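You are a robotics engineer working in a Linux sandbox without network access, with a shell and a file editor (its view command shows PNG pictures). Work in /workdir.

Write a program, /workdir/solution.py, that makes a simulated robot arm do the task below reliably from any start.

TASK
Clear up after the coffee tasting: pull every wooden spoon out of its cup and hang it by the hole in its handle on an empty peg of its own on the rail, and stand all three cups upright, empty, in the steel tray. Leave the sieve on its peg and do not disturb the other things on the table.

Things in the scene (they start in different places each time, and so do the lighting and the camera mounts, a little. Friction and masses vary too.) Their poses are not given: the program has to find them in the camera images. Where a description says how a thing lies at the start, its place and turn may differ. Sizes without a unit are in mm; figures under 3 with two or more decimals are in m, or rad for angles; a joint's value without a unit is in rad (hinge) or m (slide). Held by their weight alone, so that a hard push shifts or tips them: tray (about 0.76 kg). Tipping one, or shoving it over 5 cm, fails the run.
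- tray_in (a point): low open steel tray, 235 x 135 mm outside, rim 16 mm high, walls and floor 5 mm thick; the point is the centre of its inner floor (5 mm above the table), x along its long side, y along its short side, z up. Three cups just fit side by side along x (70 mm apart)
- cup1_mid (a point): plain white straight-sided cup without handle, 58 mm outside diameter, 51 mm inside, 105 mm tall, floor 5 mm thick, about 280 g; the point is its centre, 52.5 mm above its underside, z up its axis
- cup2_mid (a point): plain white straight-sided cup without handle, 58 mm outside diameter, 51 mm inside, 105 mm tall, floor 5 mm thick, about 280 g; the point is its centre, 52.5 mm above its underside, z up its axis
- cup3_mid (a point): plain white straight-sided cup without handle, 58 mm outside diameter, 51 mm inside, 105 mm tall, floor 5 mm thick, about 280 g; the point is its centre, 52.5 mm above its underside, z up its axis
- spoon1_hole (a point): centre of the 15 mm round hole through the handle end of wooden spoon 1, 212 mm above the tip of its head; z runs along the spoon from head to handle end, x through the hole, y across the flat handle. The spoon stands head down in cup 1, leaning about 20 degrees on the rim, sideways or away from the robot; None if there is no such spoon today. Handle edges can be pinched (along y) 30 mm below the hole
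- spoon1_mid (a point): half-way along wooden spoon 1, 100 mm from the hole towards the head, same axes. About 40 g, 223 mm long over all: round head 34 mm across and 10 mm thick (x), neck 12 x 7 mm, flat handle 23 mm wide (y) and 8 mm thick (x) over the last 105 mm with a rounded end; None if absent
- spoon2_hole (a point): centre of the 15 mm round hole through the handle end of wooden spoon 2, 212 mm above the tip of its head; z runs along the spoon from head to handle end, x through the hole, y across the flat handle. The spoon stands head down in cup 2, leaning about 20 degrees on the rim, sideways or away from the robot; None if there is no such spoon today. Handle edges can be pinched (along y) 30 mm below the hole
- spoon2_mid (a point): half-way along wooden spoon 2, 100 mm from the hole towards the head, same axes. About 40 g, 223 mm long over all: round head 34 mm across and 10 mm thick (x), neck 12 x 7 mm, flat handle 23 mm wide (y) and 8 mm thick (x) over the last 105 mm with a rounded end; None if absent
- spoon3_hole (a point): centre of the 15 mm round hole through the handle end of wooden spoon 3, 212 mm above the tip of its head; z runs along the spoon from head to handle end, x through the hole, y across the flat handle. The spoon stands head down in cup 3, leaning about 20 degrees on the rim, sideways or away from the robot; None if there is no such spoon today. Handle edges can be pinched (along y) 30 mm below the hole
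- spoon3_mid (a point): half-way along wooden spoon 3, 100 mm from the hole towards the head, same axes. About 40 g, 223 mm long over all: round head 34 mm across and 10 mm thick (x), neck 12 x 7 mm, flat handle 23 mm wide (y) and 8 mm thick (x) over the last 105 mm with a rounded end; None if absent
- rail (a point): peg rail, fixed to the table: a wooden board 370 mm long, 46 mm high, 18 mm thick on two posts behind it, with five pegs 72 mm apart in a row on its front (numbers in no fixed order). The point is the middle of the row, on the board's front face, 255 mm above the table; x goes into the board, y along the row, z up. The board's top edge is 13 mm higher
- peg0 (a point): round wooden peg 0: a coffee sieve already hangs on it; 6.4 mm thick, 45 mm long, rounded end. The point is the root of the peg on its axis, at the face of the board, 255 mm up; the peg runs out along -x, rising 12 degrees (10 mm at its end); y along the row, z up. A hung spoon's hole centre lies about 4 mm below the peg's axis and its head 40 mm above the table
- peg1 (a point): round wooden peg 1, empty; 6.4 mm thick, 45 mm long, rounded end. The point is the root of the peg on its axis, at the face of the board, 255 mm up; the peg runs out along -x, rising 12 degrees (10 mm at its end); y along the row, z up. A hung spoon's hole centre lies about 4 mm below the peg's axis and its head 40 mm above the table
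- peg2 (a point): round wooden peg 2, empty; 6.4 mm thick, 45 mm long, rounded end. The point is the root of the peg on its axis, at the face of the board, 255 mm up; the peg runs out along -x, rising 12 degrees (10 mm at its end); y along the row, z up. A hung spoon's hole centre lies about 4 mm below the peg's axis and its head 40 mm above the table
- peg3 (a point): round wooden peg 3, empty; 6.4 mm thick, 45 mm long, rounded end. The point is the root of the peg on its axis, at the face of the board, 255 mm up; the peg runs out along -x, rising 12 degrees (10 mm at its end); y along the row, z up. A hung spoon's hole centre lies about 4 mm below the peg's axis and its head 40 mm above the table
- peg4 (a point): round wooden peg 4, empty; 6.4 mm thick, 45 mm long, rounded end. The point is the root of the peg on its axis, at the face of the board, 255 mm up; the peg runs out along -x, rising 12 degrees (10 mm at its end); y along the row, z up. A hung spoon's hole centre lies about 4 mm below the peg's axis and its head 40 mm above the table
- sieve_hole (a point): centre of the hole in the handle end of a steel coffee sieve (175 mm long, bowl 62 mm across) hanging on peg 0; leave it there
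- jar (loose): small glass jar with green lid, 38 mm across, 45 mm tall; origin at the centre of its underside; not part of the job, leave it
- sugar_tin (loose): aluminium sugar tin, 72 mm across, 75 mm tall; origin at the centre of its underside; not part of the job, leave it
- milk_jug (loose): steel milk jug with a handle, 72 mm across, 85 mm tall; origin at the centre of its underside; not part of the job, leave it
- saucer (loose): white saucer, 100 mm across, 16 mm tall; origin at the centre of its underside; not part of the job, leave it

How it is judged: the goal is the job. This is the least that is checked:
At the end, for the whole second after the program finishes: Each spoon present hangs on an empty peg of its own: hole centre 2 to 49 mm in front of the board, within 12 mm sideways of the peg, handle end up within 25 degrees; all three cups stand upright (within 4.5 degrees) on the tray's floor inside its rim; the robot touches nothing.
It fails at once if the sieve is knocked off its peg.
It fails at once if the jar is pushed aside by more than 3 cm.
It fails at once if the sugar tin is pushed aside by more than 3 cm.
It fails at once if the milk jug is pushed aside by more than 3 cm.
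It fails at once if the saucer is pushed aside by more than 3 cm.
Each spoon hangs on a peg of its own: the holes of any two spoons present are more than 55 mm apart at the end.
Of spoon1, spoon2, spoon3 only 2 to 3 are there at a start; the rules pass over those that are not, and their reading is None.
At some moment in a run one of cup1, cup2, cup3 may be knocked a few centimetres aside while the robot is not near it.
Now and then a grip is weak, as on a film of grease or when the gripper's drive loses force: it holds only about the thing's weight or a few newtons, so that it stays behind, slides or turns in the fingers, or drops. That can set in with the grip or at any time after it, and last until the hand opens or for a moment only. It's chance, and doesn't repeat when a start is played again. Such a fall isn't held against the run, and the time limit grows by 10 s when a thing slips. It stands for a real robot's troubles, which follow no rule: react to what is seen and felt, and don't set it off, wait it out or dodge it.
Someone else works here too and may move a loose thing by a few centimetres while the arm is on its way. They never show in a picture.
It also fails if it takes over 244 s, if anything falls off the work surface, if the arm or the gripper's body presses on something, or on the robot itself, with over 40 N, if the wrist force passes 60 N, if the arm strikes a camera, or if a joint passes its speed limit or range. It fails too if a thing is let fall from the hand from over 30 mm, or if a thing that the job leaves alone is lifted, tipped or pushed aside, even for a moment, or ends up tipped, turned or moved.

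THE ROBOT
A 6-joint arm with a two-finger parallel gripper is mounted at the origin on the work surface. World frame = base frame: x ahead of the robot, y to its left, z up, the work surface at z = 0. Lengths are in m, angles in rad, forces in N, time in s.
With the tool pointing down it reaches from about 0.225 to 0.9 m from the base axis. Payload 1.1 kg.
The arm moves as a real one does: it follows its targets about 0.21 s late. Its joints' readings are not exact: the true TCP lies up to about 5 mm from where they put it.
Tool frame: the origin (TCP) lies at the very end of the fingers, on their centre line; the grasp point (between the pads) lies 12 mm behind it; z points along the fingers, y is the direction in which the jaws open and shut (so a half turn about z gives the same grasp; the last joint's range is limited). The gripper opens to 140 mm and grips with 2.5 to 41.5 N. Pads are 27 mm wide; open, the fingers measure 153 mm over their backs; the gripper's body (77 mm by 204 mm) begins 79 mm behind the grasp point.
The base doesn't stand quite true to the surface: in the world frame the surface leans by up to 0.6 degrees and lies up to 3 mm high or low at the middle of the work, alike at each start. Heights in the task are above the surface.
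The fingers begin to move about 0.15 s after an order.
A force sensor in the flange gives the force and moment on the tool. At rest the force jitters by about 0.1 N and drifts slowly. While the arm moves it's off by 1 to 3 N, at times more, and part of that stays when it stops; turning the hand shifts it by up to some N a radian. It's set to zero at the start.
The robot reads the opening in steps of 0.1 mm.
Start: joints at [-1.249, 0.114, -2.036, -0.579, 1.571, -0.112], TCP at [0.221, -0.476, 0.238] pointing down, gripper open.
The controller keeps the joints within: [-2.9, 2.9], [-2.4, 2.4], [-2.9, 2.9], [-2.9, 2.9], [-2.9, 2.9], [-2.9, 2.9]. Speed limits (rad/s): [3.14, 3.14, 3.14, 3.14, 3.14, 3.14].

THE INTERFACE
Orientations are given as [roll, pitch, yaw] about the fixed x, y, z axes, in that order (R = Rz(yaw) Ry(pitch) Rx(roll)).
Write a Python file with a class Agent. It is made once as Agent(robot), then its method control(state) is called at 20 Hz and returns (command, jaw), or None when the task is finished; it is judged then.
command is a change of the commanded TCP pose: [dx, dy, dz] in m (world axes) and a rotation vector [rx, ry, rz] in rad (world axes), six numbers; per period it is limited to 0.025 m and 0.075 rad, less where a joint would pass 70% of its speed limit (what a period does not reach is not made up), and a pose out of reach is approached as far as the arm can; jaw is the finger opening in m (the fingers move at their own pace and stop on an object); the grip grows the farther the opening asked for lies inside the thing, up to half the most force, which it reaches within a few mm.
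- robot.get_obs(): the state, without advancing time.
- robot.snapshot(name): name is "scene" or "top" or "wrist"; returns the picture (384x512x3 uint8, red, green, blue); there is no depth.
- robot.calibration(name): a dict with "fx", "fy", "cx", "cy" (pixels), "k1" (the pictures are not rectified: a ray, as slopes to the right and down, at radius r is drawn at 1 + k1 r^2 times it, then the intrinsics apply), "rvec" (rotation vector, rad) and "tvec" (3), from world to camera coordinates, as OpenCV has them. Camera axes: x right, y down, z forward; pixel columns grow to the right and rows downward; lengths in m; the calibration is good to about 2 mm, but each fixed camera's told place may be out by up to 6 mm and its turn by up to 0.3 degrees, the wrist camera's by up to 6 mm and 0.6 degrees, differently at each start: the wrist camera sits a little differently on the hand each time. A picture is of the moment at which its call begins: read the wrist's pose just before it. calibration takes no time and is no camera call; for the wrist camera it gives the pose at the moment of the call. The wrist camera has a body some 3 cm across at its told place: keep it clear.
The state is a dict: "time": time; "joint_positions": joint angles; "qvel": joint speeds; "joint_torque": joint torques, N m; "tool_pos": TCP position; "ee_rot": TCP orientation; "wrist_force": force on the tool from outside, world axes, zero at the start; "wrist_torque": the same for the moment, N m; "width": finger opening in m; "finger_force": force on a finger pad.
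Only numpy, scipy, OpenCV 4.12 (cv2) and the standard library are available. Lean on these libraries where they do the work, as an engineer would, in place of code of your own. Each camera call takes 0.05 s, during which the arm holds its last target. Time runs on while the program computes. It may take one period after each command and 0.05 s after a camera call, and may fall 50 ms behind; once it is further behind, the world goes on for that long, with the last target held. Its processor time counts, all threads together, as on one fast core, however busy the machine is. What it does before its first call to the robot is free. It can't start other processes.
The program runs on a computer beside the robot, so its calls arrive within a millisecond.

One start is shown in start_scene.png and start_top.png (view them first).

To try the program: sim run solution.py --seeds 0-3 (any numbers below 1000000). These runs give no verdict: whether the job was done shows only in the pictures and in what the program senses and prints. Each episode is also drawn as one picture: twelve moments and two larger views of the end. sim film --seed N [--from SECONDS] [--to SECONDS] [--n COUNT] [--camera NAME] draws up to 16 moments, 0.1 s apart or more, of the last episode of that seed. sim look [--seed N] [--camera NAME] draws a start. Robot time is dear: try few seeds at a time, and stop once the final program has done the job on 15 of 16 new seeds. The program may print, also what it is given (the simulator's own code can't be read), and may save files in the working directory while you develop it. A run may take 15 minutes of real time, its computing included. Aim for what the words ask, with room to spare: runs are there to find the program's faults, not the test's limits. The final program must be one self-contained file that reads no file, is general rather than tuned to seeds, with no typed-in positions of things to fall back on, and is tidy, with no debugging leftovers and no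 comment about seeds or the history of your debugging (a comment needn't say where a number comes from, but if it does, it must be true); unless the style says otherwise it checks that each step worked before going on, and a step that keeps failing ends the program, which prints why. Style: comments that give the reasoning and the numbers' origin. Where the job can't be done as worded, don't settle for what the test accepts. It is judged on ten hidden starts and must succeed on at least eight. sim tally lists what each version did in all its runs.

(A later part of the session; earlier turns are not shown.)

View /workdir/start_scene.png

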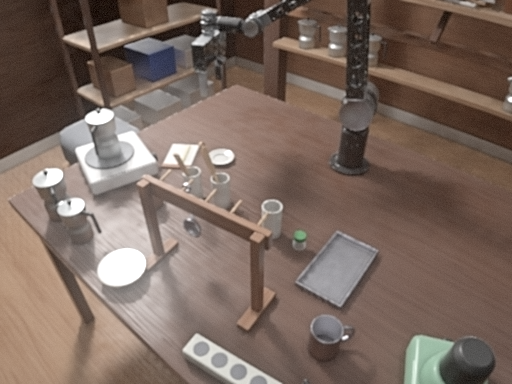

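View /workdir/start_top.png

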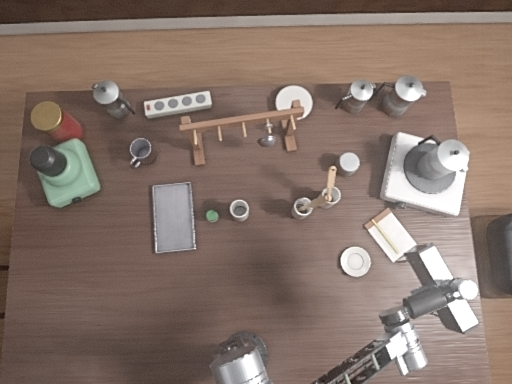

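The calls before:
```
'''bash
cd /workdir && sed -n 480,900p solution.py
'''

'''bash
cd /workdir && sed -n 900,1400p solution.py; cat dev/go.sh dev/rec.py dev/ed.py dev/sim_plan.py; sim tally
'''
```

```text
    if last is not None:
        yaws, allowed = heading(last[:3, 0]) + radians(np.arange(-21, 22, 3)), plan_distance(last[:3, 3], cell) < 0.08
    pose, _ = match_shape(plan, cell, box_shape(*TRAY_HALF[:2]), norm(TRAY_HALF), 0.02, yaws, allowed)
    return pose if last is None else raised(pose, last[2, 3])


def fit_tray(views, prior):
    height = 0.003 if len(views) > 1 else FIXED
    return fit(views, tray_outline, steel_edge, prior, (0.01, 0.01, height, FIXED, FIXED, 0.05), (8, 4, 2), swell=0.5)


def find_rims(views, height):
    """Places of thin white rings of a cup's size at the height of a rim, best first."""
    cell = 0.002
    ring = np.float32(abs(np.hypot(*np.mgrid[-16:17, -16:17]) * cell - RIM_RADIUS) < 0.003)
    wider_than_rim = cv2.getStructuringElement(cv2.MORPH_ELLIPSE, (7, 7))
    total = seen = 0
    for view in views:
        white = cv2.GaussianBlur(view.channels[..., LIGHT] - 1.5 * np.maximum(view.channels[..., WARM], 0), (0, 0), 0.6)
        ridges = cv2.morphologyEx(view.plan(white, height, cell), cv2.MORPH_TOPHAT, wider_than_rim)
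        valid = view.plan(view.valid, height, cell)
        total, seen = total + np.minimum(ridges / 15, 1) * valid, seen + valid
    total, seen = (cv2.filter2D(image, -1, ring / ring.sum()) for image in (total, seen))
    score = total / np.maximum(seen, min(0.7 * len(views), 1.5))
    peaks = np.argwhere((score == ndimage.maximum_filter(score, 31)) & (score > 0.33))
    return [frame((*(AREA[:, 0] + cell * p), height)) for p in sorted(peaks, key=lambda p: -score[tuple(p)])]


def fit_rim(views, prior, height=0.003, tilt=FIXED, start=None):
    width = np.mean([0.0035 * view.matrix[0, 0] / distance(view.pose, prior) for view in views])
    return fit(views, lambda eye: circle(RIM_RADIUS, 48), bright_line(max(width, 2.5)), prior,
               (0.008, 0.008, height, tilt, tilt, FIXED), (5, 2.5, 1.5), start=start)


def lean(rim):
    return np.arccos(min(rim[2, 2], 1))


def find_cups(views, table):
    """Rim poses of the standing cups.  One that has come down on the tray's rim leans by 11 degrees."""
    rims = []
    for rough in find_rims(views, table + CUP_HEIGHT + 0.002)[:5]:
        rim, quality = fit_rim(views, rough)
        leaning, leaning_quality = fit_rim(views, rim, tilt=0.08)
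        if lean(leaning) > radians(7):
            rim, quality = leaning, leaning_quality
        if quality > 0.45:
            rims.append(rim)
    return rims[:3]


def spoon_outline(whole):
    """Outline of the handle, or of the whole spoon, as a function of the eye."""
    # With half thicknesses; the long edges are rounded, which makes them seem thinner.
    parts = [(arc(0, 0.0117, EZ, EY, np.arange(-90, 91, 10)), 0.004)]
    for s in (-1, 1):
        parts.append((segment((0, s * 0.0115, -0.014), (0, s * 0.0115, -0.088), s * EY, 10), 0.0033))
        parts.append((segment((0, s * 0.0078, HANDLE_END), (0, s * 0.0102, HANDLE_END), -EZ, 3), 0.004))
        if whole:
            parts.append((segment((0, s * 0.006, -0.1), (0, s * 0.006, -0.15), s * EY, 5), 0.003))
    if whole:
        parts.append((arc(HEAD, HEAD_RADIUS, -EZ, EY, np.arange(-100, 101, 20)), 0.003))
    flat = join(part for part, _ in parts)
    half = np.concatenate([np.full(part.shape[1], thickness) for part, thickness in parts])

    def outline(eye):
        points, along, outward = flat.copy()
        # Where the narrow side is in view, the silhouette is the edge of the far face.
        points[:, 0] = -half * np.sign(eye[0]) * np.sign(np.sum(outward * (eye - points), axis=1))
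        return points, along, outward
    return outline


HANDLE_OUTLINE, SPOON_OUTLINE = spoon_outline(False), spoon_outline(True)


def best_spoon(views, candidates, whole=False):
    """The candidate pose whose handle (or whole length) is most yellow against its surroundings, and by how much."""
    candidates = np.array(candidates)
    inside = [(0, y, z) for y in (-0.007, 0.007) for z in np.linspace(-0.088, -0.012, 7)] + [(0, 0, 0.009)] * 3
    axis, beyond = [(0, 0, z) for z in np.linspace(-0.075, 0, 5)], [(0, 0, 0.026)] * 3
    if whole:
        inside += [(0, 0, z) for z in np.linspace(-0.17, -0.11, 4)] + [HEAD + y * EY for y in (-0.01, 0, 0.01)] * 2
        axis, beyond = axis + [(0, 0, -0.11), (0, 0, -0.15)], beyond + [(0, 0, -0.225)] * 3
    inside, axis, beyond = (apply(candidates, points) for points in (inside, axis, beyond))

    def points_for(view):
        side = 0.019 * unit(np.cross(candidates[:, None, :3, 2], axis - view.pose[:3, 3]))
        return np.concatenate([inside, axis + side, axis - side, beyond], axis=1)

    wood = mean_at(views, points_for, lambda c: np.clip(c[..., YELLOW], 0, 12), 1)
    score = wood[:, :inside.shape[1]].mean(axis=1) - wood[:, inside.shape[1]:].mean(axis=1)
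    return candidates[score.argmax()], score.max()


SPOON_SEEN = 4  # best_spoon scores 6 to 12 on a spoon, and under 3 on an empty cup or peg


def seated(spoon, rim):
    """The spoon slid along its axis until its head rests on the cup's floor."""
    rest = rim[2, 3] - CUP_DEPTH + HEAD_RADIUS + 0.0005
    return spoon @ frame(EZ * (rest - apply(spoon, HEAD)[2]) / spoon[2, 2])


def fit_standing_spoon(views, spoon, rim):
    # The handle is seen nearly end-on, so its height is better known from the cup than from edges.
    for reaches in ((8, 4), (2.5,), (1.5,)):
        spoon, quality = fit(views, HANDLE_OUTLINE, wood_edge, seated(spoon, rim),
                             (0.005, 0.005, 0.0001, 0.04, 0.015, 0.15), reaches, swell=0.7)
    return spoon, quality


def find_standing_spoon(views, rim):
    """Pose of the spoon in this cup, or None: neck on the rim, head at the opposite wall."""
    leaning = [frame((0.0215, 0, 0), angle * EY) @ frame(0.106 * EZ) for angle in radians([17, 22])]
    spoon, score = best_spoon(views, [rim @ frame(rotvec=yaw * EZ) @ pose
                                      for yaw in radians(np.arange(0, 360, 3)) for pose in leaning])
    return fit_standing_spoon(views, spoon, rim)[0] if score > SPOON_SEEN else None


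def spoon_edge_scores(view, poses):
    """For each pose, how much of the spoon's outline lies on edges of wood (0 to 1)."""
    points, _, outward = SPOON_OUTLINE(apply(inv(poses[0]), view.pose[:3, 3]))
    pixels = view.project(apply(poses, points))
    normals = unit(view.project(apply(poses, points + 1e-3 * outward)) - pixels)
    step = view.sample(view.channels, pixels - 1.5 * normals) - view.sample(view.channels, pixels + 1.5 * normals)
    edge = np.clip(step[..., YELLOW] / 3, -0.5, 1) * np.minimum(0.5 + abs(step[..., LIGHT]) / 20, 1)
    seen = view.sample(view.valid, pixels)
    # Ends and shoulders count most: the long sides fit almost any slip.  Hidden points count as faint.
    return np.average(seen * edge + 0.15 * (1 - seen), axis=1, weights=0.2 + abs(outward[:, 2]))


def measure_held_spoon(view, held):
    """Pose of the spoon in the hand, given the last one, and whether it has slipped since."""
    pinch = frame(apply(inv(held), -GRASP_POINT[:3, 3])[2] * EZ)
    before = view.hand @ held @ pinch

    def outline(eye):
        points, along, outward = SPOON_OUTLINE(eye + pinch[:3, 3])
        return points - pinch[:3, 3], along, outward

    # One picture tells depth poorly, so unless it has slipped the spoon keeps its place across the pads.
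    kept, _ = fit([view], outline, wood_edge, before, (0.0001, 0.001, 0.003, 0.02, 0.05, 0.05), (3, 1.5), swell=0.7)
    shifts = np.array([frame((x, 0, z)) for x in np.arange(-0.006, 0.0061, 0.002) for z in np.arange(-0.03, 0.0101, 0.001)])
    turns = np.array([frame(rotvec=angle * EY) for angle in radians(np.arange(-27, 27.1, 1))])
    slips = np.concatenate([[np.eye(4)], (shifts[:, None] @ turns).reshape(-1, 4, 4)])
    score = spoon_edge_scores(view, kept[None] @ inv(pinch))[0]
    if score < 0.55:
        scores = spoon_edge_scores(view, kept @ slips @ inv(pinch)) - 10 * abs(slips[:, 0, 3])
        if scores.max() < 0.25:
            raise Slip("the spoon is not seen in the hand")
        if scores.max() > 1.3 * score:
            kept, _ = fit([view], outline, wood_edge, before, (0.001, 0.001, 0.03, 0.02, 0.3, 0.05), (2.5, 1.5),
                          start=kept @ slips[scores.argmax()], swell=0.2)
    now = inv(view.hand) @ kept @ inv(pinch)
    return now, distance(now, held) > 0.003 or norm(apply(now, HEAD) - apply(held, HEAD)) > 0.012


def find_hung_spoon(views, rail, peg, whole=True):
    spoon, score = best_spoon(views, [rail @ frame(PEG_ROOTS[peg] + along * PEG_AXIS - 0.004 * EZ)
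                                      for along in np.arange(0.004, 0.046, 0.003)], whole)
    return spoon if score > SPOON_SEEN else None


def find_lying_spoon(views, table, near):
    """Rough pose (x down) of what looks most like a lying spoon within 30 cm of a point."""
    cell = 0.003

    def shape(x, y):  # x runs from the head to the hole, and is 0 at mid length
        return np.min([box_shape(0.052, 0.0115)(x - 0.059, y), box_shape(0.09, 0.006)(x, y),
                       np.hypot(x + 0.095, y) - HEAD_RADIUS], axis=0)

    plan, _ = mean_plan(views, lambda c: np.clip(c[..., YELLOW], 0, 10), table + 0.006, cell)
    middle, _ = match_shape(plan, cell, shape, 0.112, 0.015, radians(np.arange(0, 360, 6)), plan_distance(near, cell) < 0.3)
    return middle @ frame((0.1, 0, table + 0.004), np.pi / 2 * EY)


def fit_lying_spoon(views, rough, table):
    """Pose of a fallen spoon near a rough one, or None.  Either end may rest on something."""
    flat = frame((*apply(rough, -0.1 * EZ)[:2], table + 0.004), heading(rough[:3, 2]) * EZ) @ frame(rotvec=np.pi / 2 * EY)
    props = np.array([frame(-(0.1 * abs(np.sin(a)) + up) * EX, a * EY) @ frame(0.1 * EZ)
                      for a in radians([0, -4, 4, -9, 9, -15, 15, -22, 22, -30, 30]) for up in (0, 0.012)])
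    shifts = np.array([frame((0, y, z), turn * EX) for y in np.arange(-0.012, 0.0121, 0.004)
                       for z in np.arange(-0.018, 0.0181, 0.006) for turn in radians([0, -3, 3, -6, 6])])
    spoon, score = best_spoon(views, (flat @ shifts[:, None] @ props).reshape(-1, 4, 4), whole=True)
    spoon, quality = fit(views, SPOON_OUTLINE, wood_edge, spoon, (0.002, 0.005, 0.005, 0.05, 0.03, 0.03), (6, 3, 1.5), swell=0.7)
    return spoon if score > SPOON_SEEN and quality > 0.45 else None


def find_clutter(views):
    """Balls filling the space that looks unlike the table from every side (a visual hull)."""
    cell, found = 0.015, []
    unlike = {id(view.channels): np.float32((abs(view.channels[..., BROWN] - 1) > 0.5) | (view.channels[..., YELLOW] > 8))
              for view in views}
    for height in (0.035, 0.07, 0.12, 0.17):
        share, seen = mean_plan(views, lambda c: unlike[id(c)], height, cell)
        cells = np.argwhere((share > 0.85) & (seen > 2.5))
        found.append(np.c_[AREA[:, 0] + cell * cells, np.tile((height, 0.012), (len(cells), 1))])
    return np.concatenate(found)


@dataclass(eq=False)
class Cup:
    rim: np.ndarray
    spoon: np.ndarray = None


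# ----------------------------------------------------------------------------------- the job

class Agent:
    def __init__(self, robot):
        self.robot = robot
        self.job = self.run()
        self.state = self.target = self.mount = None
        self.jaw = 0.14
        self.held_width, self.held_cup, self.mind_force = None, None, False
        self.rail = self.tray = self.sieve = self.clutter = self.spoon_count = self.last_spoon_place = None
        self.cups, self.hung, self.fallen = [], {}, None

    def control(self, state):
        self.state = state
        return next(self.job, None)

    def run(self):
        self.target = self.tool()
        best = in_vain = 0
        try:
            yield from self.survey()
            while not self.finished():
                try:
                    yield from self.hang_standing_spoons()
                    yield from self.hang_fallen_spoon()
                    yield from self.stow_cups()
                except Setback as setback:
                    print(f"{self.state['time']:.0f} s: {setback}")
                    yield from self.withdraw()
                yield from self.survey()
                done = len(self.hung) + sum(self.stands_in_tray(cup) for cup in self.cups)
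                best, in_vain = max(best, done), 0 if done > best else in_vain + 1
                if in_vain > 4:
                    raise GiveUp(f"five tries in a row have brought no progress; {self.summary()}")
            print(f"Done after {self.state['time']:.0f} s: {self.summary()}.")
        except (GiveUp, Setback) as reason:
            print(f"Stopped after {self.state['time']:.0f} s: {reason}.")

    def summary(self):
        return (f"{len(self.hung)} of {self.spoon_count} spoons hang, {len(self.cups)} cups stand, "
                f"{sum(self.stands_in_tray(cup) for cup in self.cups)} of them in the tray")

    def finished(self):
        return (len(self.hung) >= self.spoon_count and len(self.cups) == 3
                and all(cup.spoon is None and self.stands_in_tray(cup) for cup in self.cups))

    # ------------------------------------------------------------------------------- moving

    def tool(self, state=None):
        state = state or self.state
        return frame(state["tool_pos"], Rotation.from_euler("xyz", state["ee_rot"]).as_rotvec())

    def step(self, pose):
        """Command a pose for one period, and watch the grip."""
        turn = Rotation.from_matrix(pose[:3, :3] @ self.target[:3, :3].T).as_rotvec()
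        command, self.target = np.r_[pose[:3, 3] - self.target[:3, 3], turn], pose
        yield command, self.jaw
        if self.held_width and self.held_width < CUP_RADIUS * 1.5:
            self.last_spoon_place = pose[:3, 3]
        if self.held_width and self.state["width"] < self.held_width - 0.006:
            self.held_width = None
            raise Slip("the thing slipped out of the fingers")
        if self.held_width and self.mind_force and self.state["finger_force"] < 16:  # a sound grip has 20.7 N
            self.mind_force = False
            raise Slip("the grip has gone weak")

    def try_move(self, path, speed, force_limit):
        """Follow a path and come to rest.  Returns None, or the force that stopped the move."""
        poses = densify([self.target, *path], 20)
        joints, _, _ = solve_arm(poses)
        turns = Rotation.from_matrix(poses[1:, :3, :3] @ poses[:-1, :3, :3].swapaxes(1, 2)).magnitude()
        # 1.7 rad/s keeps the joints under the 2.2 at which the controller would cut a command short.
        times = np.max([norm(np.diff(poses[:, :3, 3], axis=0), axis=1) / speed, turns / min(1.3, 0.2 + 4 * speed),
                        abs(np.diff(joints, axis=0)).max(axis=1) / 1.7], axis=0)
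        knots = np.r_[0, np.cumsum(times + 1e-6)]
        pace = np.convolve(np.ones(int(knots[-1] / PERIOD) + 1), np.ones(2 + int(12 * speed)))  # soft start and stop
        ticks = np.minimum(np.cumsum(pace) / pace.sum(), 1) * knots[-1]
        free = np.array(self.state["wrist_force"])
        for tick, pose in enumerate([*interpolate(poses, knots, ticks), *[poses[-1]] * 20]):
            yield from self.step(pose)
            force = self.state["wrist_force"] - free
            if norm(force) > force_limit:
                yield from self.halt(0.001 * unit(force))
                yield from self.wait(0.3)
                return force
            if tick >= len(ticks) + 5 and abs(np.array(self.state["qvel"])).max() < 0.025:
                break  # the arm is 0.21 s late, so it cannot be at rest sooner
        return None

    def halt(self, shift=(0, 0, 0)):
        """Take the target back to where the arm is."""
        here = frame(shift) @ self.tool()
        for pose in densify([self.target, here], 2 + int(distance(here, self.target) / 0.015))[1:]:
            yield from self.step(pose)

    def wait(self, seconds):
        for _ in range(round(seconds / PERIOD)):
            yield from self.step(self.target)

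    def move(self, *path, speed=0.3, force_limit=25):
        if (yield from self.try_move(path, speed, force_limit)) is not None:
            raise Setback("the hand ran into something")

    def travel(self, goal):
        """Take the empty hand to a pose: straight if there is room, or else over everything."""
        def high(pose, height):
            return raised(pose, max(height - pose[2, 3], 0))
        ways = [[goal]] + [[high(self.target, z), high(goal, z), goal] for z in (0.2, 0.27, 0.33, 0.4)]
        middle = (self.target[:3, 3] + goal[:3, 3]) / 2
        ways.append([ways[-1][0], pointing_down((*middle[:2], 0.4), heading(middle)), *ways[-1][1:]])
        obstacles = self.obstacles()
        opening = max(self.jaw, self.state["width"])
        ends = min(clearance([pose, pose], opening, obstacles) for pose in (self.target, goal))
        enough = np.clip(ends - 0.003, 0.001, 0.035)
        way = max(ways, key=lambda way: min(clearance([self.target, *way], opening, obstacles), enough))
        yield from self.move(*way, speed=0.4)

    def set_jaw(self, opening):
        self.jaw, widths = opening, []
        while len(widths) < 6 or (np.ptp(widths[-3:]) > 0.0003 and len(widths) < 40):
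            yield from self.step(self.target)
            widths.append(self.state["width"])

    def grip(self, width):
        """Close on a thing of this width, 10 mm past it for the full force."""
        yield from self.set_jaw(width - 0.01)
        if abs(self.state["width"] - width) > 0.005:
            raise Setback("the fingers did not close on the thing")
        self.held_width, self.mind_force = self.state["width"], True

    def release(self, opening):
        self.held_width = None
        yield from self.set_jaw(opening)

    def withdraw(self):
        """After a setback: open the fingers and back away."""
        yield from self.release(min(self.state["width"] + 0.025, 0.14))
        yield from self.move(self.target @ frame(-0.06 * EZ), speed=0.08)

    # ------------------------------------------------------------------------------ looking

    def look(self, camera="wrist"):
        state, calibration = self.robot.get_obs(), self.robot.calibration(camera)
        view = View(self.robot.snapshot(camera), calibration)
        if camera == "wrist":
            view.hand, view.opening = self.tool(state), state["width"]
            if self.mount is not None:
                view.correct_mount(self.mount)
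        return view

    def survey(self):
        """Look over the table from four places and find everything anew."""
        first = self.rail is None
        self.jaw = 0.14
        if first:
            fixed = [self.look("top"), self.look("scene")]
            self.rail, self.tray = find_rail(fixed[0]), find_tray(fixed[:1])
        # An arc at mid reach, 9 cm above the rail, with the camera looking down and a little ahead.
        stops = [pointing_down((0.49 * np.cos(a), 0.49 * np.sin(a), 0.36), 0.4 * a, radians(22))
                 for a in radians([-38, -15, 8, 31])]
        stops.sort(key=lambda stop: stop[1, 3], reverse=bool(self.target[1, 3] > 0))
        views = []
        for stop in stops:
            if first or views:
                yield from self.move(raised(self.target, stop[2, 3] - self.target[2, 3]), stop, speed=0.4)
            else:
                yield from self.travel(stop)
            views.append(self.look())
        if first:
            self.mount = calibrate_mount(views)
            for view in views:
                view.correct_mount(self.mount)
            self.rail, quality = fit_rail(views, self.rail)
            if quality < 0.4:
                raise GiveUp("the rail's pegs were not found")
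            self.sieve = find_sieve(views + fixed[:1], self.rail)
        else:
            fixed = [self.look("top"), self.look("scene")]
        self.cups = [Cup(rim, find_standing_spoon(views, rim)) for rim in find_cups(views, self.table())]
        self.measure_tray(views, [cup.rim for cup in self.cups])
        hung = {peg: find_hung_spoon(views, self.rail, peg) for peg in range(5) if peg != self.sieve}
        self.hung = {peg: spoon for peg, spoon in hung.items() if spoon is not None}
        located = len(self.hung) + sum(cup.spoon is not None for cup in self.cups)
        self.spoon_count, self.fallen = max(self.spoon_count or 2, located), None
        if located < self.spoon_count and self.last_spoon_place is not None:
            self.find_fallen_spoon(views + fixed[:1])
        # What is known by its shape is taken out of the clutter.
        clutter = find_clutter(views + fixed)
        known = np.all(abs(apply(inv(self.tray), clutter[:, :3]))[:, :2] < TRAY_HALF[:2] + 0.012, axis=1)
        for cup in self.cups:
            known |= norm(clutter[:, :2] - cup.rim[:2, 3], axis=1) < CUP_RADIUS + 0.02
        known |= np.all(abs(apply(inv(self.rail), clutter[:, :3]))[:, :2] < (0.06, 0.2), axis=1)
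        if self.fallen is not None:
            known |= box_shape(0.025, 0.125)(*apply(inv(self.fallen @ frame(-0.1 * EZ)), clutter[:, :3]).T[1:]) < 0
        self.clutter = clutter[~known]

    def find_fallen_spoon(self, views):
        views = [view.without([cup.rim for cup in self.cups]) for view in views]
        for view in views:  # the board and the hung spoons hide the table, and are wood themselves
            view.hide(apply(self.rail, list(itertools.product((-0.003, 0.021), (-0.19, 0.19), (-0.036, 0.016)))))
            for spoon in self.hung.values():
                view.hide(apply(spoon, list(itertools.product((-0.008, 0.008), (-0.02, 0.02), (-0.215, 0.015)))))
        self.fallen = fit_lying_spoon(views, find_lying_spoon(views, self.table(), self.last_spoon_place), self.table())

    def table(self):
        return self.rail[2, 3] - PEG_HEIGHT

    def measure_tray(self, views, rims):
        views = [view.without(rims) for view in views]
        # A search can be misled when both ends are hidden, so the last place is always tried too.
        kept, kept_quality = fit_tray(views, self.tray)
        moved, moved_quality = fit_tray(views, find_tray(views, self.tray))
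        if max(kept_quality, moved_quality) < 0.45:
            raise Setback("the tray was not recognised")
```

```text
            raise Setback("the tray was not recognised")
        self.tray = moved if moved_quality > kept_quality + 0.05 else kept

    def stands_in_tray(self, cup):
        place = apply(inv(self.tray), cup.rim[:3, 3])
        return bool(np.all(abs(place[:2]) < TRAY_HALF[:2] - TRAY_WALL - CUP_RADIUS - 0.002) and lean(cup.rim) < 0.01)

    def measure_cup(self, views, cup):
        """Find a cup again near its last place."""
        others = [other for other in self.cups if other is not cup]
        rims = [rim for rim in find_rims(views, cup.rim[2, 3]) if distance(rim, cup.rim) < 0.08
                and all(distance(rim, other.rim) > 0.04 for other in others)]
        rim, quality = fit_rim(views, frame(rims[0][:3, 3] - cup.rim[:3, 3]) @ cup.rim, 0.002) if rims else (None, 0)
        if quality < 0.4:
            raise Setback("a cup is not where it was")
        cup.rim = rim

    def obstacles(self, *left_out):
        """Everything on the table as balls, except the cups, spoons or rail that are left out."""
        things = [(cup, balls(cup.rim, -0.08 * EZ, -0.025 * EZ, CUP_RADIUS + 0.001)) for cup in self.cups]
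        spoons = [cup.spoon for cup in self.cups if cup.spoon is not None] + list(self.hung.values())
        spoons += [self.fallen] * (self.fallen is not None)
        things += [(spoon, balls(spoon, HEAD, 0 * EZ, 0.013)) for spoon in spoons]
        rods = [((0.009, -0.18, z), (0.009, 0.18, z), 0.011) for z in (0.004, -0.01, -0.024)]
        rods += [(root, root + PEG_LENGTH * PEG_AXIS, 0.004) for root in PEG_ROOTS]
        for y in (-0.165, 0.165):  # posts and feet, as measured in the pictures
            rods += [((0.03, y, 0), (0.03, y, -0.24), 0.018), ((-0.045, y, -0.254), (0.07, y, -0.254), 0.016)]
        things += [(self.rail, balls(self.rail, *rod)) for rod in rods]
        hook = PEG_ROOTS[self.sieve] - 0.02 * EX
        sieve = [balls(self.rail, hook, hook - 0.1 * EZ, 0.018), balls(self.rail, hook - 0.135 * EZ, hook - 0.135 * EZ, 0.036)]
        return np.concatenate([self.clutter, *sieve] + [
            shape for thing, shape in things if not any(thing is other for other in left_out)])

    # ------------------------------------------------------------------------------- spoons

    @staticmethod
    def spoon_grip(angle, twist=0, along=-0.03):
        """Tool pose in the spoon's frame: pinching the edges at an angle to the handle (the faces, if twisted by 90)."""
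        return pointing_down(along * EZ, radians(twist), radians(angle)) @ GRASP_POINT

    def close_in(self, spoon, grip, measure):
        """Look at a spoon from the side and from 8 cm behind the grip; returns measure(views)."""
        self.jaw = self.SPOON_OPENING
        standoff, obstacles = spoon @ grip @ frame(-0.08 * EZ), self.obstacles()
        sides = [raised(standoff @ frame(y * EY), 0.05) for y in (-0.07, 0.07)] + [standoff @ frame(-0.05 * EZ)]
        side = max(sides, key=lambda pose: min(clearance([pose, standoff], self.jaw, obstacles), 0.02)
                   - 0.005 * distance(pose, self.target) - 0.005 * (pose is sides[-1]))
        yield from self.travel(side)
        views = [self.look()]
        yield from self.move(standoff, speed=0.2)
        return measure(views + [self.look()])

    SPOON_OPENING = 0.055

    def hang_standing_spoons(self):
        for _ in range(10):
            plans = [(*self.plan_pull(cup, cup.spoon), cup) for cup in self.cups if cup.spoon is not None]
            if not plans:
                return
            # Of those with room, spoons near the rail go first: they would be in the way of hanging.
            room, grip, cup = max(plans, key=lambda plan: (plan[0] > 0.008, apply(inv(self.rail), plan[2].spoon[:3, 3])[0]))
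            if room < 0.008:
                yield from self.turn_spoon(cup)
            elif (yield from self.reach_standing_spoon(cup, grip)):
                yield from self.hang((yield from self.pull_spoon(cup)))
        raise Setback("a spoon does not keep its place")

    @staticmethod
    def way_out(cup, spoon, tool):
        """Along the spoon until its head is on the cup's axis, then straight up, clear of the wall."""
        centred = frame((*(cup.rim[:3, 3] - apply(spoon, HEAD))[:2], 0.04)) @ tool
        return [centred, raised(centred, 0.085)]

    def plan_pull(self, cup, spoon):
        """(room, grip) of the best way to pull a spoon out.

        The hand comes from the side that the spoon leans away from, at about 55 degrees to the
        handle.  That keeps it off the rail, and lets the camera see hole and peg when hanging.
        """
        obstacles, options = self.obstacles(cup.spoon), []
        for twist, angle in itertools.product((0, -12, 12), (55, 62, 48, 68)):
            grip = self.spoon_grip(angle, twist)
            tool = spoon @ grip
            room = clearance([tool @ frame(-0.08 * EZ), tool, *self.way_out(cup, spoon, tool)], self.SPOON_OPENING, obstacles)
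            options.append((min(room, 0.018) - 0.0003 * (abs(angle - 55) + abs(twist)), room, grip))
            if room > 0.018:
                break
        return max(options, key=lambda option: (option[1] > 0.008, option[0]))[1:]

    def reach_standing_spoon(self, cup, grip):
        """Bring the open fingers round a spoon; False if it has been moved, which calls for a new plan."""
        def measure(views):
            self.measure_cup(views[1:], cup)
            spoon = find_standing_spoon(views[1:], cup.rim)
            if spoon is None:
                raise Setback("a spoon is not in its cup")
            if distance(spoon, cup.spoon) > 0.012:
                return spoon
            cup.rim, _ = fit_rim(views, cup.rim)
            return fit_standing_spoon(views, spoon, cup.rim)[0]

        expected = cup.spoon
        cup.spoon = yield from self.close_in(expected, grip, measure)
        if distance(cup.spoon, expected) > 0.012:
            return False
        tool = cup.spoon @ grip
        yield from self.move(tool @ frame(-0.05 * EZ), tool, speed=0.1, force_limit=10)
        return True

    def pinch(self, spoon):
        """Grip a handle that should be between the fingers; returns its pose in the tool frame."""
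        # From so near, its place across the line of sight is exact; depth and slope stay as found.
        view = self.look()
        sight = abs(unit(apply(inv(spoon), view.pose[:3, 3])))
        sigma = (FIXED, 0.003, 0.003) if sight[0] > sight[2] else (0.003, 0.003, FIXED)
        seen, quality = fit([view], HANDLE_OUTLINE, wood_edge, spoon, (*sigma, 0.01, 0.003, 0.05), (6, 3, 1.5), swell=0.7)
        if quality < 0.35 or distance(seen, spoon) > 0.007:
            raise Setback("the spoon is not between the fingers")
        yield from self.grip(HANDLE_WIDTH)
        held = inv(view.hand) @ seen
        return frame(-apply(held, -0.03 * EZ)[1] * EY) @ held  # the fingers have centred it

    def pull_spoon(self, cup):
        """Take the spoon out of its cup; returns its pose in the tool frame."""
        held, tool = (yield from self.pinch(cup.spoon)), self.target
        try:
            yield from self.move(*self.way_out(cup, cup.spoon, tool), speed=0.1, force_limit=12)
            held, slipped = measure_held_spoon(self.look(), held)
            if slipped:
                raise Slip("the spoon slides in the fingers")
        except Setback:
            if self.held_width:
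                yield from self.put_back(cup, tool, held)
            raise
        cup.spoon, self.mind_force = None, False  # from here on the peg is the nearest safe place
        return held

    def put_back(self, cup, tool, held):
        """Lower a spoon into its cup again, to the tool pose in which it was taken."""
        self.held_width = None
        yield from self.halt()
        way = [tool]
        if self.target[2, 3] > tool[2, 3] + 0.04:
            centred = frame((*(cup.rim[:3, 3] - apply(self.target @ held, HEAD))[:2], 0)) @ self.target
            way = [centred, raised(centred, tool[2, 3] + 0.04 - centred[2, 3]), tool]
        yield from self.try_move(way, 0.05, 6)

    def turn_spoon(self, cup):
        """Swing a spoon round in its cup, to a side from which it can be pulled out."""
        def swung(pose, angle):
            return cup.rim @ frame(rotvec=angle * EZ) @ inv(cup.rim) @ pose

        def swing(grip, angle):
            # Raised 3 mm and 5 degrees more upright about its middle in the cup, it is clear of the wall.
            pivot = frame(apply(cup.spoon, -0.15 * EZ))
            free = raised(pivot @ frame(rotvec=radians(5) * unit(np.cross(cup.spoon[:3, 2], EZ))) @ inv(pivot), 0.003)
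            tool = cup.spoon @ grip
            return [*(swung(free @ tool, part) for part in np.linspace(0, angle, 5)), swung(tool, angle)]

        obstacles, options = self.obstacles(cup.spoon), []
        grips = [self.spoon_grip(angle, twist) for twist in (90, -90) for angle in (50, 25)]
        for angle in radians([30, -30, 55, -55, 80, -80, 110, -110]):
            pull = self.plan_pull(cup, swung(cup.spoon, angle))[0]
            for grip in grips * int(pull > 0.012):
                way = swing(grip, angle)
                room = clearance([cup.spoon @ grip @ frame(-0.08 * EZ), cup.spoon @ grip, *way, way[-1] @ frame(-0.06 * EZ)],
                                 self.SPOON_OPENING, obstacles)
                options.append((min(room, pull, 0.02), grip, angle))
            if options and max(option[0] for option in options) > 0.016:
                break
        room, grip, angle = max(options, key=lambda option: option[0], default=(0, None, 0))
        if room < 0.004:
            raise Setback("there is no room to grasp a spoon")
        if (yield from self.reach_standing_spoon(cup, grip)):
            yield from self.grip(0.008)
            yield from self.move(*swing(grip, angle), speed=0.08, force_limit=15)
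            cup.spoon = swung(cup.spoon, angle)
            yield from self.withdraw()

    def lying_grip(self, angle, along, flipped=False):
        """Grip on a lying spoon, with the finger tips' lower corner at the table."""
        grip = self.spoon_grip(angle, along=along)
        if flipped:
            grip = grip @ frame(rotvec=np.pi * EZ)
        corner = grip[0, 3] + 0.0135 * abs(grip[0, 0])
        return frame((0.0035 - corner) * EX) @ grip

    def lying_options(self, spoon, grips, obstacles):
        """(room, grip) of the grips that are possible, the roomiest first."""
        options = [(clearance([spoon @ grip @ frame(-0.08 * EZ), spoon @ grip, raised(spoon @ grip, 0.02)],
                              self.SPOON_OPENING, obstacles), grip) for grip in grips]
        return sorted((option for option in options if option[0] > 0.004), key=lambda option: -min(option[0], 0.012))

    def reach_fallen_spoon(self, grip):
        spoon = yield from self.close_in(self.fallen, grip, lambda views: fit_lying_spoon(views, self.fallen, self.table()))
        if spoon is None:
            raise Setback("the fallen spoon is not where it seemed to be")
        self.fallen, tool = spoon, spoon @ grip
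        yield from self.move(tool @ frame(-0.05 * EZ), raised(tool, 0.007), speed=0.08, force_limit=9)
        # The handle is only 8 mm thick: feel for the table, which halts the fingers just off it.
        yield from self.try_move([raised(tool, -0.005)], 0.01, 5)

    def hang_fallen_spoon(self):
        """Hang a spoon that lies on the table, first dragging it into the open if need be."""
        # The fingers must be near square to the table; 80 degrees to the handle still allows hanging.
        grips = [self.lying_grip(80, along) for along in (-0.035, -0.055)]
        for _ in range(3):
            if self.fallen is None:
                return
            obstacles = self.obstacles(self.fallen)
            for _, grip in self.lying_options(self.fallen, grips, obstacles):
                if self.plan_hanging(self.fallen @ grip, inv(grip), obstacles)[0] > 0.004:
                    yield from self.reach_fallen_spoon(grip)
                    held = yield from self.pinch(self.fallen)
                    self.fallen = None
                    yield from self.move(raised(self.target, 0.02), speed=0.05)
                    if measure_held_spoon(self.look(), held)[1]:
                        raise Slip("the spoon slides in the fingers")
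                    self.mind_force = False
                    yield from self.hang(held)
                    return
            if not (yield from self.drag_fallen_spoon(grips[0], obstacles)):
                return  # with the cups out of the way there may be room

    def drag_fallen_spoon(self, next_grip, obstacles):
        """Move the spoon, just above the table, to where next_grip has room; False if there is no way."""
        widths = {-0.13: 0.012, -0.16: 0.012, -0.075: HANDLE_WIDTH, HEAD[2]: 2 * HEAD_RADIUS, -0.02: HANDLE_WIDTH}
        grips = {(along, angle, flipped): self.lying_grip(angle, along, flipped)
                 for along in widths for angle in (90, 115, 65) for flipped in (False, True)}
        options = self.lying_options(self.fallen, grips.values(), obstacles)[:4]
        middle = apply(self.fallen, -0.1 * EZ)
        places = [frame((r * np.cos(a), r * np.sin(a), self.table() + 0.004), (a + turn) * EZ) @ frame(0.1 * EX, np.pi / 2 * EY)
                  for r in (0.32, 0.39, 0.46) for a in radians(np.arange(-48, 49, 12)) for turn in radians([60, -60, 100, -100, 130, -130, 0])]
        places.sort(key=lambda place: norm(apply(place, -0.1 * EZ) - middle) - 0.05 * place[:3, 2] @ self.fallen[:3, 2])
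        for place in places if options else []:
            points = apply(inv(self.tray) @ place, np.linspace(HEAD, 0 * EZ, 8))
            if (box_shape(*TRAY_HALF[:2])(*points.T[:2]).min() < 0.04 or box_gap(place[None], SPOON_BOXES, obstacles) < 0.02
                    or clearance([place @ next_grip @ frame(-0.08 * EZ), place @ next_grip], self.SPOON_OPENING, obstacles) < 0.02):
                continue
            for (_, grip), out in itertools.product(options, (0, -0.1, -0.2, 0.1)):  # out: first along its own length
                def way():
                    tool = raised(self.fallen @ grip, 0.02)
                    return [tool, frame(out * self.fallen[:3, 2] * (1, 1, 0)) @ tool, raised(place @ grip, 0.02), raised(place @ grip, 0.003)]
                if clearance(way(), self.SPOON_OPENING, obstacles, inv(grip)) > 0.003:
                    yield from self.reach_fallen_spoon(grip)
                    yield from self.grip(next(widths[key[0]] for key in grips if grips[key] is grip))
                    self.mind_force = False
                    yield from self.move(*way(), speed=0.1, force_limit=18)
                    self.fallen = place
                    yield from self.withdraw()
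                    return True
        return False

    @staticmethod
    def on_peg(rail, peg, out, held):
        """Tool pose that puts the hole on a peg's axis, out from its root.
< truncated lines 257-355 >
...      choices = []
                for turn in radians([0, -20, 20, -40, 40, -65, 65, -90, 90]):
                    tool = self.cup_tool(rim, wish + turn, tilt)
                    room = clearance([tool, raised(tool, 0.09)], self.CUP_OPENING, obstacles)
                    choices.append((min(room, 0.025) - 0.005 * abs(turn), room, wish + turn))
                    if room > 0.025:
                        break
                ends.append(max(choices))
            options.append((ends[0][0] + ends[1][0] - 0.005 * abs(tilt - radians(12)), min(ends[0][1], ends[1][1]),
                            tilt, ends[0][2], ends[1][2]))
        _, room, *grasp = max(options)
        if room < 0.002:
            raise Setback("there is no room to grasp a cup")
        return grasp

    def check_held_cup(self, cup):
        """Measure the cup in the hand, where it may have slid down; returns the view."""
        view = self.look()
        expected = view.hand @ self.held_cup
        cup.rim, quality = max((fit_rim([view], expected, 0.01, start=raised(expected, -slide)) for slide in (0, 0.012, 0.024)),
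                               key=lambda result: result[1])
        if quality < 0.35:
            raise Slip("the cup is not seen in the hand")
        self.held_cup = inv(view.hand) @ cup.rim
        if distance(cup.rim, expected) > 0.009:
            raise Slip("the cup slides in the fingers")
        return view

    def carry_way(self, cup, slot, yaw, tilt):
        """Tool poses that carry the held cup, low and around things, to above its slot."""
        obstacles = self.obstacles(cup)
        start, goal = (self.target @ self.held_cup)[:3, 3], self.slot_pose(slot)[:3, 3]
        corners, room = cup_route(start[:2], goal[:2], obstacles[obstacles[:, 2] > 0.03])
        done = np.r_[0, np.cumsum(norm(np.diff(corners, axis=0), axis=1))]
        first_yaw = heading(self.target[:3, 0])
        ways = []
        for lift in [self.CUP_LIFT] * int(room > 0.006) + [0.125, 0.2]:
            for power in (1, 0.3, 3):  # turn the hand evenly, early or late
                way = [pointing_down((0, 0, 0), first_yaw + (yaw - first_yaw) * share ** power, tilt)
                       for share in done / done[-1]]
                way = [frame((*xy, self.table() + CUP_HEIGHT + lift) - apply(pose, self.held_cup[:3, 3])) @ pose
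                       for xy, pose in zip(corners, way)]
                ways.append((clearance(way, 2 * CUP_RADIUS, obstacles), way))
                if ways[-1][0] > 0.012:
                    return way
        return max(ways, key=lambda option: option[0])[1]

    def stow(self, cup, slot):
        self.jaw = self.CUP_OPENING
        for _ in range(3):
            tilt, yaw, tray_yaw = self.plan_cup_grasp(cup, slot)
            expected = cup.rim
            yield from self.travel(raised(self.cup_tool(cup.rim, yaw, tilt), 0.065))
            view = self.look()
            self.measure_cup([view], cup)
            if distance(cup.rim, expected) < 0.01:
                break
        else:
            raise Setback("a cup does not keep its place")
        if find_standing_spoon([view], cup.rim) is not None:
            raise Setback("a cup still holds a spoon")
        tool = self.cup_tool(cup.rim, yaw, tilt)
        yield from self.move(raised(tool, 0.045), tool, speed=0.08, force_limit=9)
        yield from self.grip(2 * CUP_RADIUS)
        self.held_cup = inv(self.tool()) @ cup.rim
        try:
            yield from self.move(raised(tool, self.CUP_LIFT), speed=0.1)
            self.check_held_cup(cup)
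            # The tray may be moved at any time: look at it from 13 cm away and again above the slot.
            way = densify(self.carry_way(cup, slot, tray_yaw, tilt), 8)
            if far := [pose for pose in way if distance(pose, way[-1]) > 0.13]:
                yield from self.move(*far, speed=0.18)
            self.measure_at_tray(cup)
            yield from self.move(*self.carry_way(cup, slot, tray_yaw, tilt), speed=0.12, force_limit=12)
            self.measure_at_tray(cup)
        except Setback:
            yield from self.abandon_cup(cup)
            raise
        yield from self.lower_cup(self.slot_pose(slot)[:3, 3])
        yield from self.release(self.CUP_OPENING)
        yield from self.move(raised(self.target, 0.065), speed=0.15)
        cup.rim = self.slot_pose(slot)
        self.measure_cup([self.look()], cup)
        if distance(cup.rim, self.slot_pose(slot)) > 0.012 or not self.stands_in_tray(cup):
            raise Setback("the cup does not stand in its place in the tray")

    def lower_cup(self, place):
        """Bring the held cup's rim to a place, and press on gently until the cup stands."""
        self.mind_force = False
        down = frame(place - (self.target @ self.held_cup)[:3, 3]) @ self.target
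        above = raised(down, max(self.target[2, 3] - down[2, 3], 0.006))
        if (yield from self.try_move([above, raised(down, 0.006)], 0.06, 9)) is None:
            yield from self.try_move([raised(down, -0.007)], 0.012, 6)

    def abandon_cup(self, cup):
        """Stop, and stand a cup that is still held on the nearest level place, clear of the tray's rim."""
        self.mind_force, held, self.held_width = False, self.held_width, None
        yield from self.halt()
        if not held:
            return
        here = (self.target @ self.held_cup)[:3, 3]
        places = here + np.array(list(itertools.product(*[np.arange(-0.08, 0.081, 0.005)] * 2, [0])))
        obstacles = self.obstacles(cup)
        room = np.min(norm(places[:, None, :2] - obstacles[:, :2], axis=2) - obstacles[:, 3], axis=1)
        outside = box_shape(*TRAY_HALF[:2])(*apply(inv(self.tray), places).T[:2])
        blocked = (room < CUP_RADIUS + 0.003) | (abs(outside) < CUP_RADIUS + 0.01)
        best = np.argmin(norm(places - here, axis=1) + blocked)
        floor = self.table() + TRAY_WALL * (outside[best] < 0)
        yield from self.lower_cup(np.r_[places[best, :2], floor + CUP_HEIGHT])

    def measure_at_tray(self, cup):
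        """Check the held cup and measure the tray; the cups in it go where it goes."""
        view = self.check_held_cup(cup)
        inside = [other for other in self.cups if other is not cup and self.stands_in_tray(other)]
        before = self.tray
        self.measure_tray([view], [cup.rim] + [other.rim for other in inside])
        for other in inside:
            other.rim = frame(apply(self.tray @ inv(before), other.rim[:3, 3]))
#!/bin/bash
# usage: go.sh program seeds
cd /workdir; sim run $1 --seeds $2 > data/last.out 2>&1; cat data/last.out >> data/all.out
awk '/^seed [0-9]+:/{s=$2; sub(":","",s)} /saved/{print s,$2}' data/last.out | while read s t; do mv data/run_$t.pkl data/r$s.pkl; mv data/run_$t.txt data/r$s.txt; done
grep -v "saved\|printed:" data/last.out
# development wrapper: records pictures and states, prints fits
import sys,pickle,os,time; sys.path.insert(0,'/workdir')
import numpy as np, solution as S
from solution import *
np.set_printoptions(precision=1,suppress=True,linewidth=200)
def eul(T): return Rotation.from_matrix(T[:3,:3]).as_euler('xyz',degrees=True)
def fmt(T): return '%s %s'%(T[:3,3]*1e3,eul(T))
class Robot:
    def __init__(s,r): s.r=r; s.shots=[]
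    def get_obs(s): s.o=s.r.get_obs(); return s.o
    def calibration(s,n): s.c=s.r.calibration(n); return s.c
    def snapshot(s,n): im=s.r.snapshot(n); s.shots.append((n,s.o,s.c,im)); return im
class Agent(S.Agent):
    PROBE=False; VERB=True
    def __init__(s,r):
        super().__init__(Robot(r)); s.log=[]; s.lines=[]
        for name in ('fit_rail','fit_tray','fit_rim','fit_standing_spoon','best_spoon'):
            def wrap(f,name=name):
                def g(*a,**k):
                    r=f(*a,**k); s.say(name,fmt(r[0]),'q %.2f'%r[1]); return r
                return g
            setattr(S,name,wrap(getattr(S,name)))
        S.measure_held_spoon=wrap(S.measure_held_spoon,'held spoon')
    def say(s,*a,loud=False):
        l='%.1f #%d '%(s.state['time'],len(s.robot.shots)-1)+' '.join(map(str,a)); s.lines.append(l)
        if loud: print(l)
    def control(s,st):
        s.log.append(st)
        if len(s.log)>1 and s.jaw<st['width']-.004 and s.log[-2]['finger_force']>15 and st['finger_force']<=15: s.say('FORCE DROP %.1f s after grip, z %.0f'%(st['time']-s.tg,st['tool_pos'][2]*1e3),loud=True)
        if len(s.log)>1 and s.log[-2]['finger_force']==0 and st['finger_force']>0: s.tg=st['time']
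        try: r=super().control(st)
        except Exception:
            import traceback; print(traceback.format_exc()); r=None
        if r is None:
            tag='%05d'%(abs(s.robot.r.calibration('top')['tvec'][1])*1e8%100000)
            pickle.dump((s.robot.shots,s.log),open(f'/workdir/data/run_{tag}.pkl','wb')); open(f'/workdir/data/run_{tag}.txt','w').write('\n'.join(s.lines)+'\n'); print('saved',tag)
        return r
    def survey(s):
        yield from super().survey()
        s.say('survey: sieve',s.sieve,'hung',list(s.hung),'cups',[(list((c.rim[:3,3]*1e3).round().astype(int).tolist()),None if c.spoon is None else int(np.degrees(heading(c.spoon[:3,2])))) for c in s.cups],'clutter',len(s.clutter),'in tray',[(apply(inv(s.tray),c.rim[:3,3])*1e3).round().tolist() for c in s.cups if s.stands_in_tray(c)],'fallen',None if s.fallen is None else (fmt(s.fallen),int(np.degrees(heading(s.fallen[:3,2])))),loud=True)
    def try_move(s,path,speed,lim):
        n=len(s.log); f0=s.state['wrist_force']; r=yield from super().try_move(path,speed,lim)
        s.say('move v',speed,'lim',lim,'maxF %.1f'%max(norm(x['wrist_force']-f0) for x in s.log[n:]),'stop',r,'err',(s.tool()[:3,3]-s.target[:3,3])*1e3,'ff %.1f w %.1f'%(s.state['finger_force'],s.state['width']*1e3)); return r
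    def turn_spoon(s,c):
        s.say('TURN',loud=True); yield from super().turn_spoon(c)
    def drag_fallen_spoon(s,*a):
        s.say('DRAG',loud=True); return (yield from super().drag_fallen_spoon(*a))
    def let_hang(s,rail,peg):
        if s.PROBE:
            T=s.target; p0=s.state['tool_pos']; out=[]
            for ax in (EZ,-EZ):
                yield from s.try_move([frame(ax*.012)@T],.005,4.5); out.append(max((x['tool_pos']-p0)@ax*1e3 for x in s.log[-10:]))
                yield from s.move(T,speed=.02)
            s.say('PROBE peg',peg,'up %.1f down %.1f -> hole high by %.1f'%(*out,(out[1]-out[0])/2),loud=True)
        yield from super().let_hang(rail,peg)
class Ed:
    def __init__(s,f='/workdir/solution.py'): s.f=f; s.s=open(f).read()
    def rep(s,a,b):
        assert s.s.count(a)==1,(a,s.s.count(a)); s.s=s.s.replace(a,b)
    def between(s,a,b,new):
        assert s.s.count(a)==1,(a,s.s.count(a)); i=s.s.index(a); j=s.s.index(b,i+1) if b else len(s.s); s.s=s.s[:i]+new+s.s[j:]
    def save(s): open(s.f,'w').write(s.s)
from off import *
import collections
rng=np.random.default_rng(int(sys.argv[1])); C=collections.Counter(); T=collections.defaultdict(list)
def timed(n,f):
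    t=time.time(); r=f(); T[n].append(time.time()-t); return r
class Stop(Exception): pass
class A(S.Agent):
    def reach_standing_spoon(s,c,g): s.note=g; raise Stop; yield
    def reach_fallen_spoon(s,g): s.note=g; raise Stop; yield
    def drag_fallen_spoon(s,*a): s.drag=True; return (yield from super().drag_fallen_spoon(*a))
def world():
    a=A(None); U=rng.uniform
    a.rail=frame((U(.625,.68),U(-.08,.05),.253),radians(U(-9,9))*EZ); a.tray=frame((U(.41,.55),U(.25,.31),0),radians(U(-8,9))*EZ); a.sieve=rng.integers(5)
    a.clutter=np.concatenate([balls(frame(p),.03*EZ,h*EZ,r) for p,h,r in (((U(.58,.64),U(-.37,-.3),0),.06,.04),((U(.68,.74),U(.33,.4),0),.07,.045),((U(.4,.48),U(.09,.16),0),.035,.02),((.55,-.62,0),.2,.11))])
    while len(a.cups)<3:
        p=np.array([U(.39,.535),U(-.39,.06),.103]); q=apply(inv(a.rail),p)
        if all(norm(p-c.rim[:3,3])>.105 for c in a.cups) and q[0]<-.115 and np.min(norm(a.clutter[:,:2]-p[:2],axis=1)-a.clutter[:,3])>.05:
            a.cups.append(Cup(frame(p),frame(p,radians(U(-80,80))*EZ)@frame((.0215,0,0),radians(22)*EY)@frame(.106*EZ)))
    return a
for it in range(25):
    a=world()
    for n in range(3):
        plans=timed('pull',lambda:[(*a.plan_pull(c,c.spoon),c) for c in a.cups if c.spoon is not None])
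        room,grip,cup=max(plans,key=lambda p:(p[0]>.008,apply(inv(a.rail),p[2].spoon[:3,3])[0]))
        if room<.008:
            try: timed('turn',lambda:list(a.turn_spoon(cup)))
            except Stop: C['turn ok']+=1
            except Setback: C['turn FAIL']+=1; print('turn fail',apply(inv(a.rail),cup.rim[:3,3]),np.degrees(heading(cup.spoon[:3,2])))
            cup.spoon=None; continue
        C['pull']+=1; t=a.way_out(cup,cup.spoon,cup.spoon@grip)[-1]; cup.spoon=None
        r,peg,way=timed('hang',lambda:a.plan_hanging(t,inv(grip),a.obstacles())); C['hang',('<0' if r<0 else '<8' if r<.008 else 'ok'),'high' if way[-2][2,3]>.38 else 'low']+=1
        if n==2 : break
        a.hung[peg]=a.rail@frame(PEG_ROOTS[peg]+.024*PEG_AXIS)
    for kind in ('open','rail'):
        while True:
            if kind=='open': mid=np.array([rng.uniform(.35,.6),rng.uniform(-.35,.15),.002]); h=rng.uniform(-np.pi,np.pi)
            else: mid=apply(a.rail,PEG_ROOTS[rng.integers(5)]+(rng.uniform(-.02,.03),0,-.251)); h=rng.uniform(-.4,.4)
            f=frame(mid,h*EZ)@frame(.1*EX,np.pi/2*EY)
            if box_gap(f[None],SPOON_BOXES,a.obstacles())>0: break
        keep=a.cups
        for stage in ('cups out','cups in tray'):
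            a.fallen=f; a.drag=False; t=time.time()
            try: list(a.hang_fallen_spoon()); res='none'
            except Stop: res='drag' if a.drag else 'direct'
            T['fallen '+res].append(time.time()-t)
            if res!='none' or stage!='cups out': C[kind,stage,res]+=1; break
            a.cups=[Cup(a.slot_pose(x)) for x in SLOTS]
        a.cups=keep; a.fallen=None
    for x,cup in zip(SLOTS,sorted(a.cups,key=lambda c:distance(c.rim,a.tray))):
        try: tilt,y0,y1=timed('cupgrasp',lambda:a.plan_cup_grasp(cup,x))
        except Setback: C['cup FAIL']+=1; continue
        t=a.cup_tool(cup.rim,y0,tilt); a.held_cup=inv(t)@cup.rim; a.target=raised(t,.055)
        w=timed('carry',lambda:a.carry_way(cup,x,y1,tilt)); r=clearance(w,.058,a.obstacles(cup)); C['carry','%.2f'%(w[0][2,3]),r>.012,r>.003]+=1; cup.rim=a.slot_pose(x)
for k,v in sorted(C.items(),key=str): print(k,v)
print({k:'%.2f/%.2f'%(np.mean(v),max(v)) for k,v in T.items()})
version 1, dev/probe0.py: 1 runs, on seeds 0; peak wrist force 1 N, highest fall 0 mm, largest shift of a thing to be left alone 0 mm
version 2, dev/probe1.py: 12 runs, on seeds 0-5; peak wrist force 1 N, highest fall 0 mm, largest shift of a thing to be left alone 0 mm
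version 3, dev/probe2.py: 3 runs, on seeds 1-3; peak wrist force 24 N, highest fall 4 mm, largest shift of a thing to be left alone 0 mm
version 4, dev/recp.py: 9 runs, on seeds 0-4; peak wrist force 8 N, highest fall 40 mm, largest shift of a thing to be left alone 0 mm
The program as it stands hasn't run.
```

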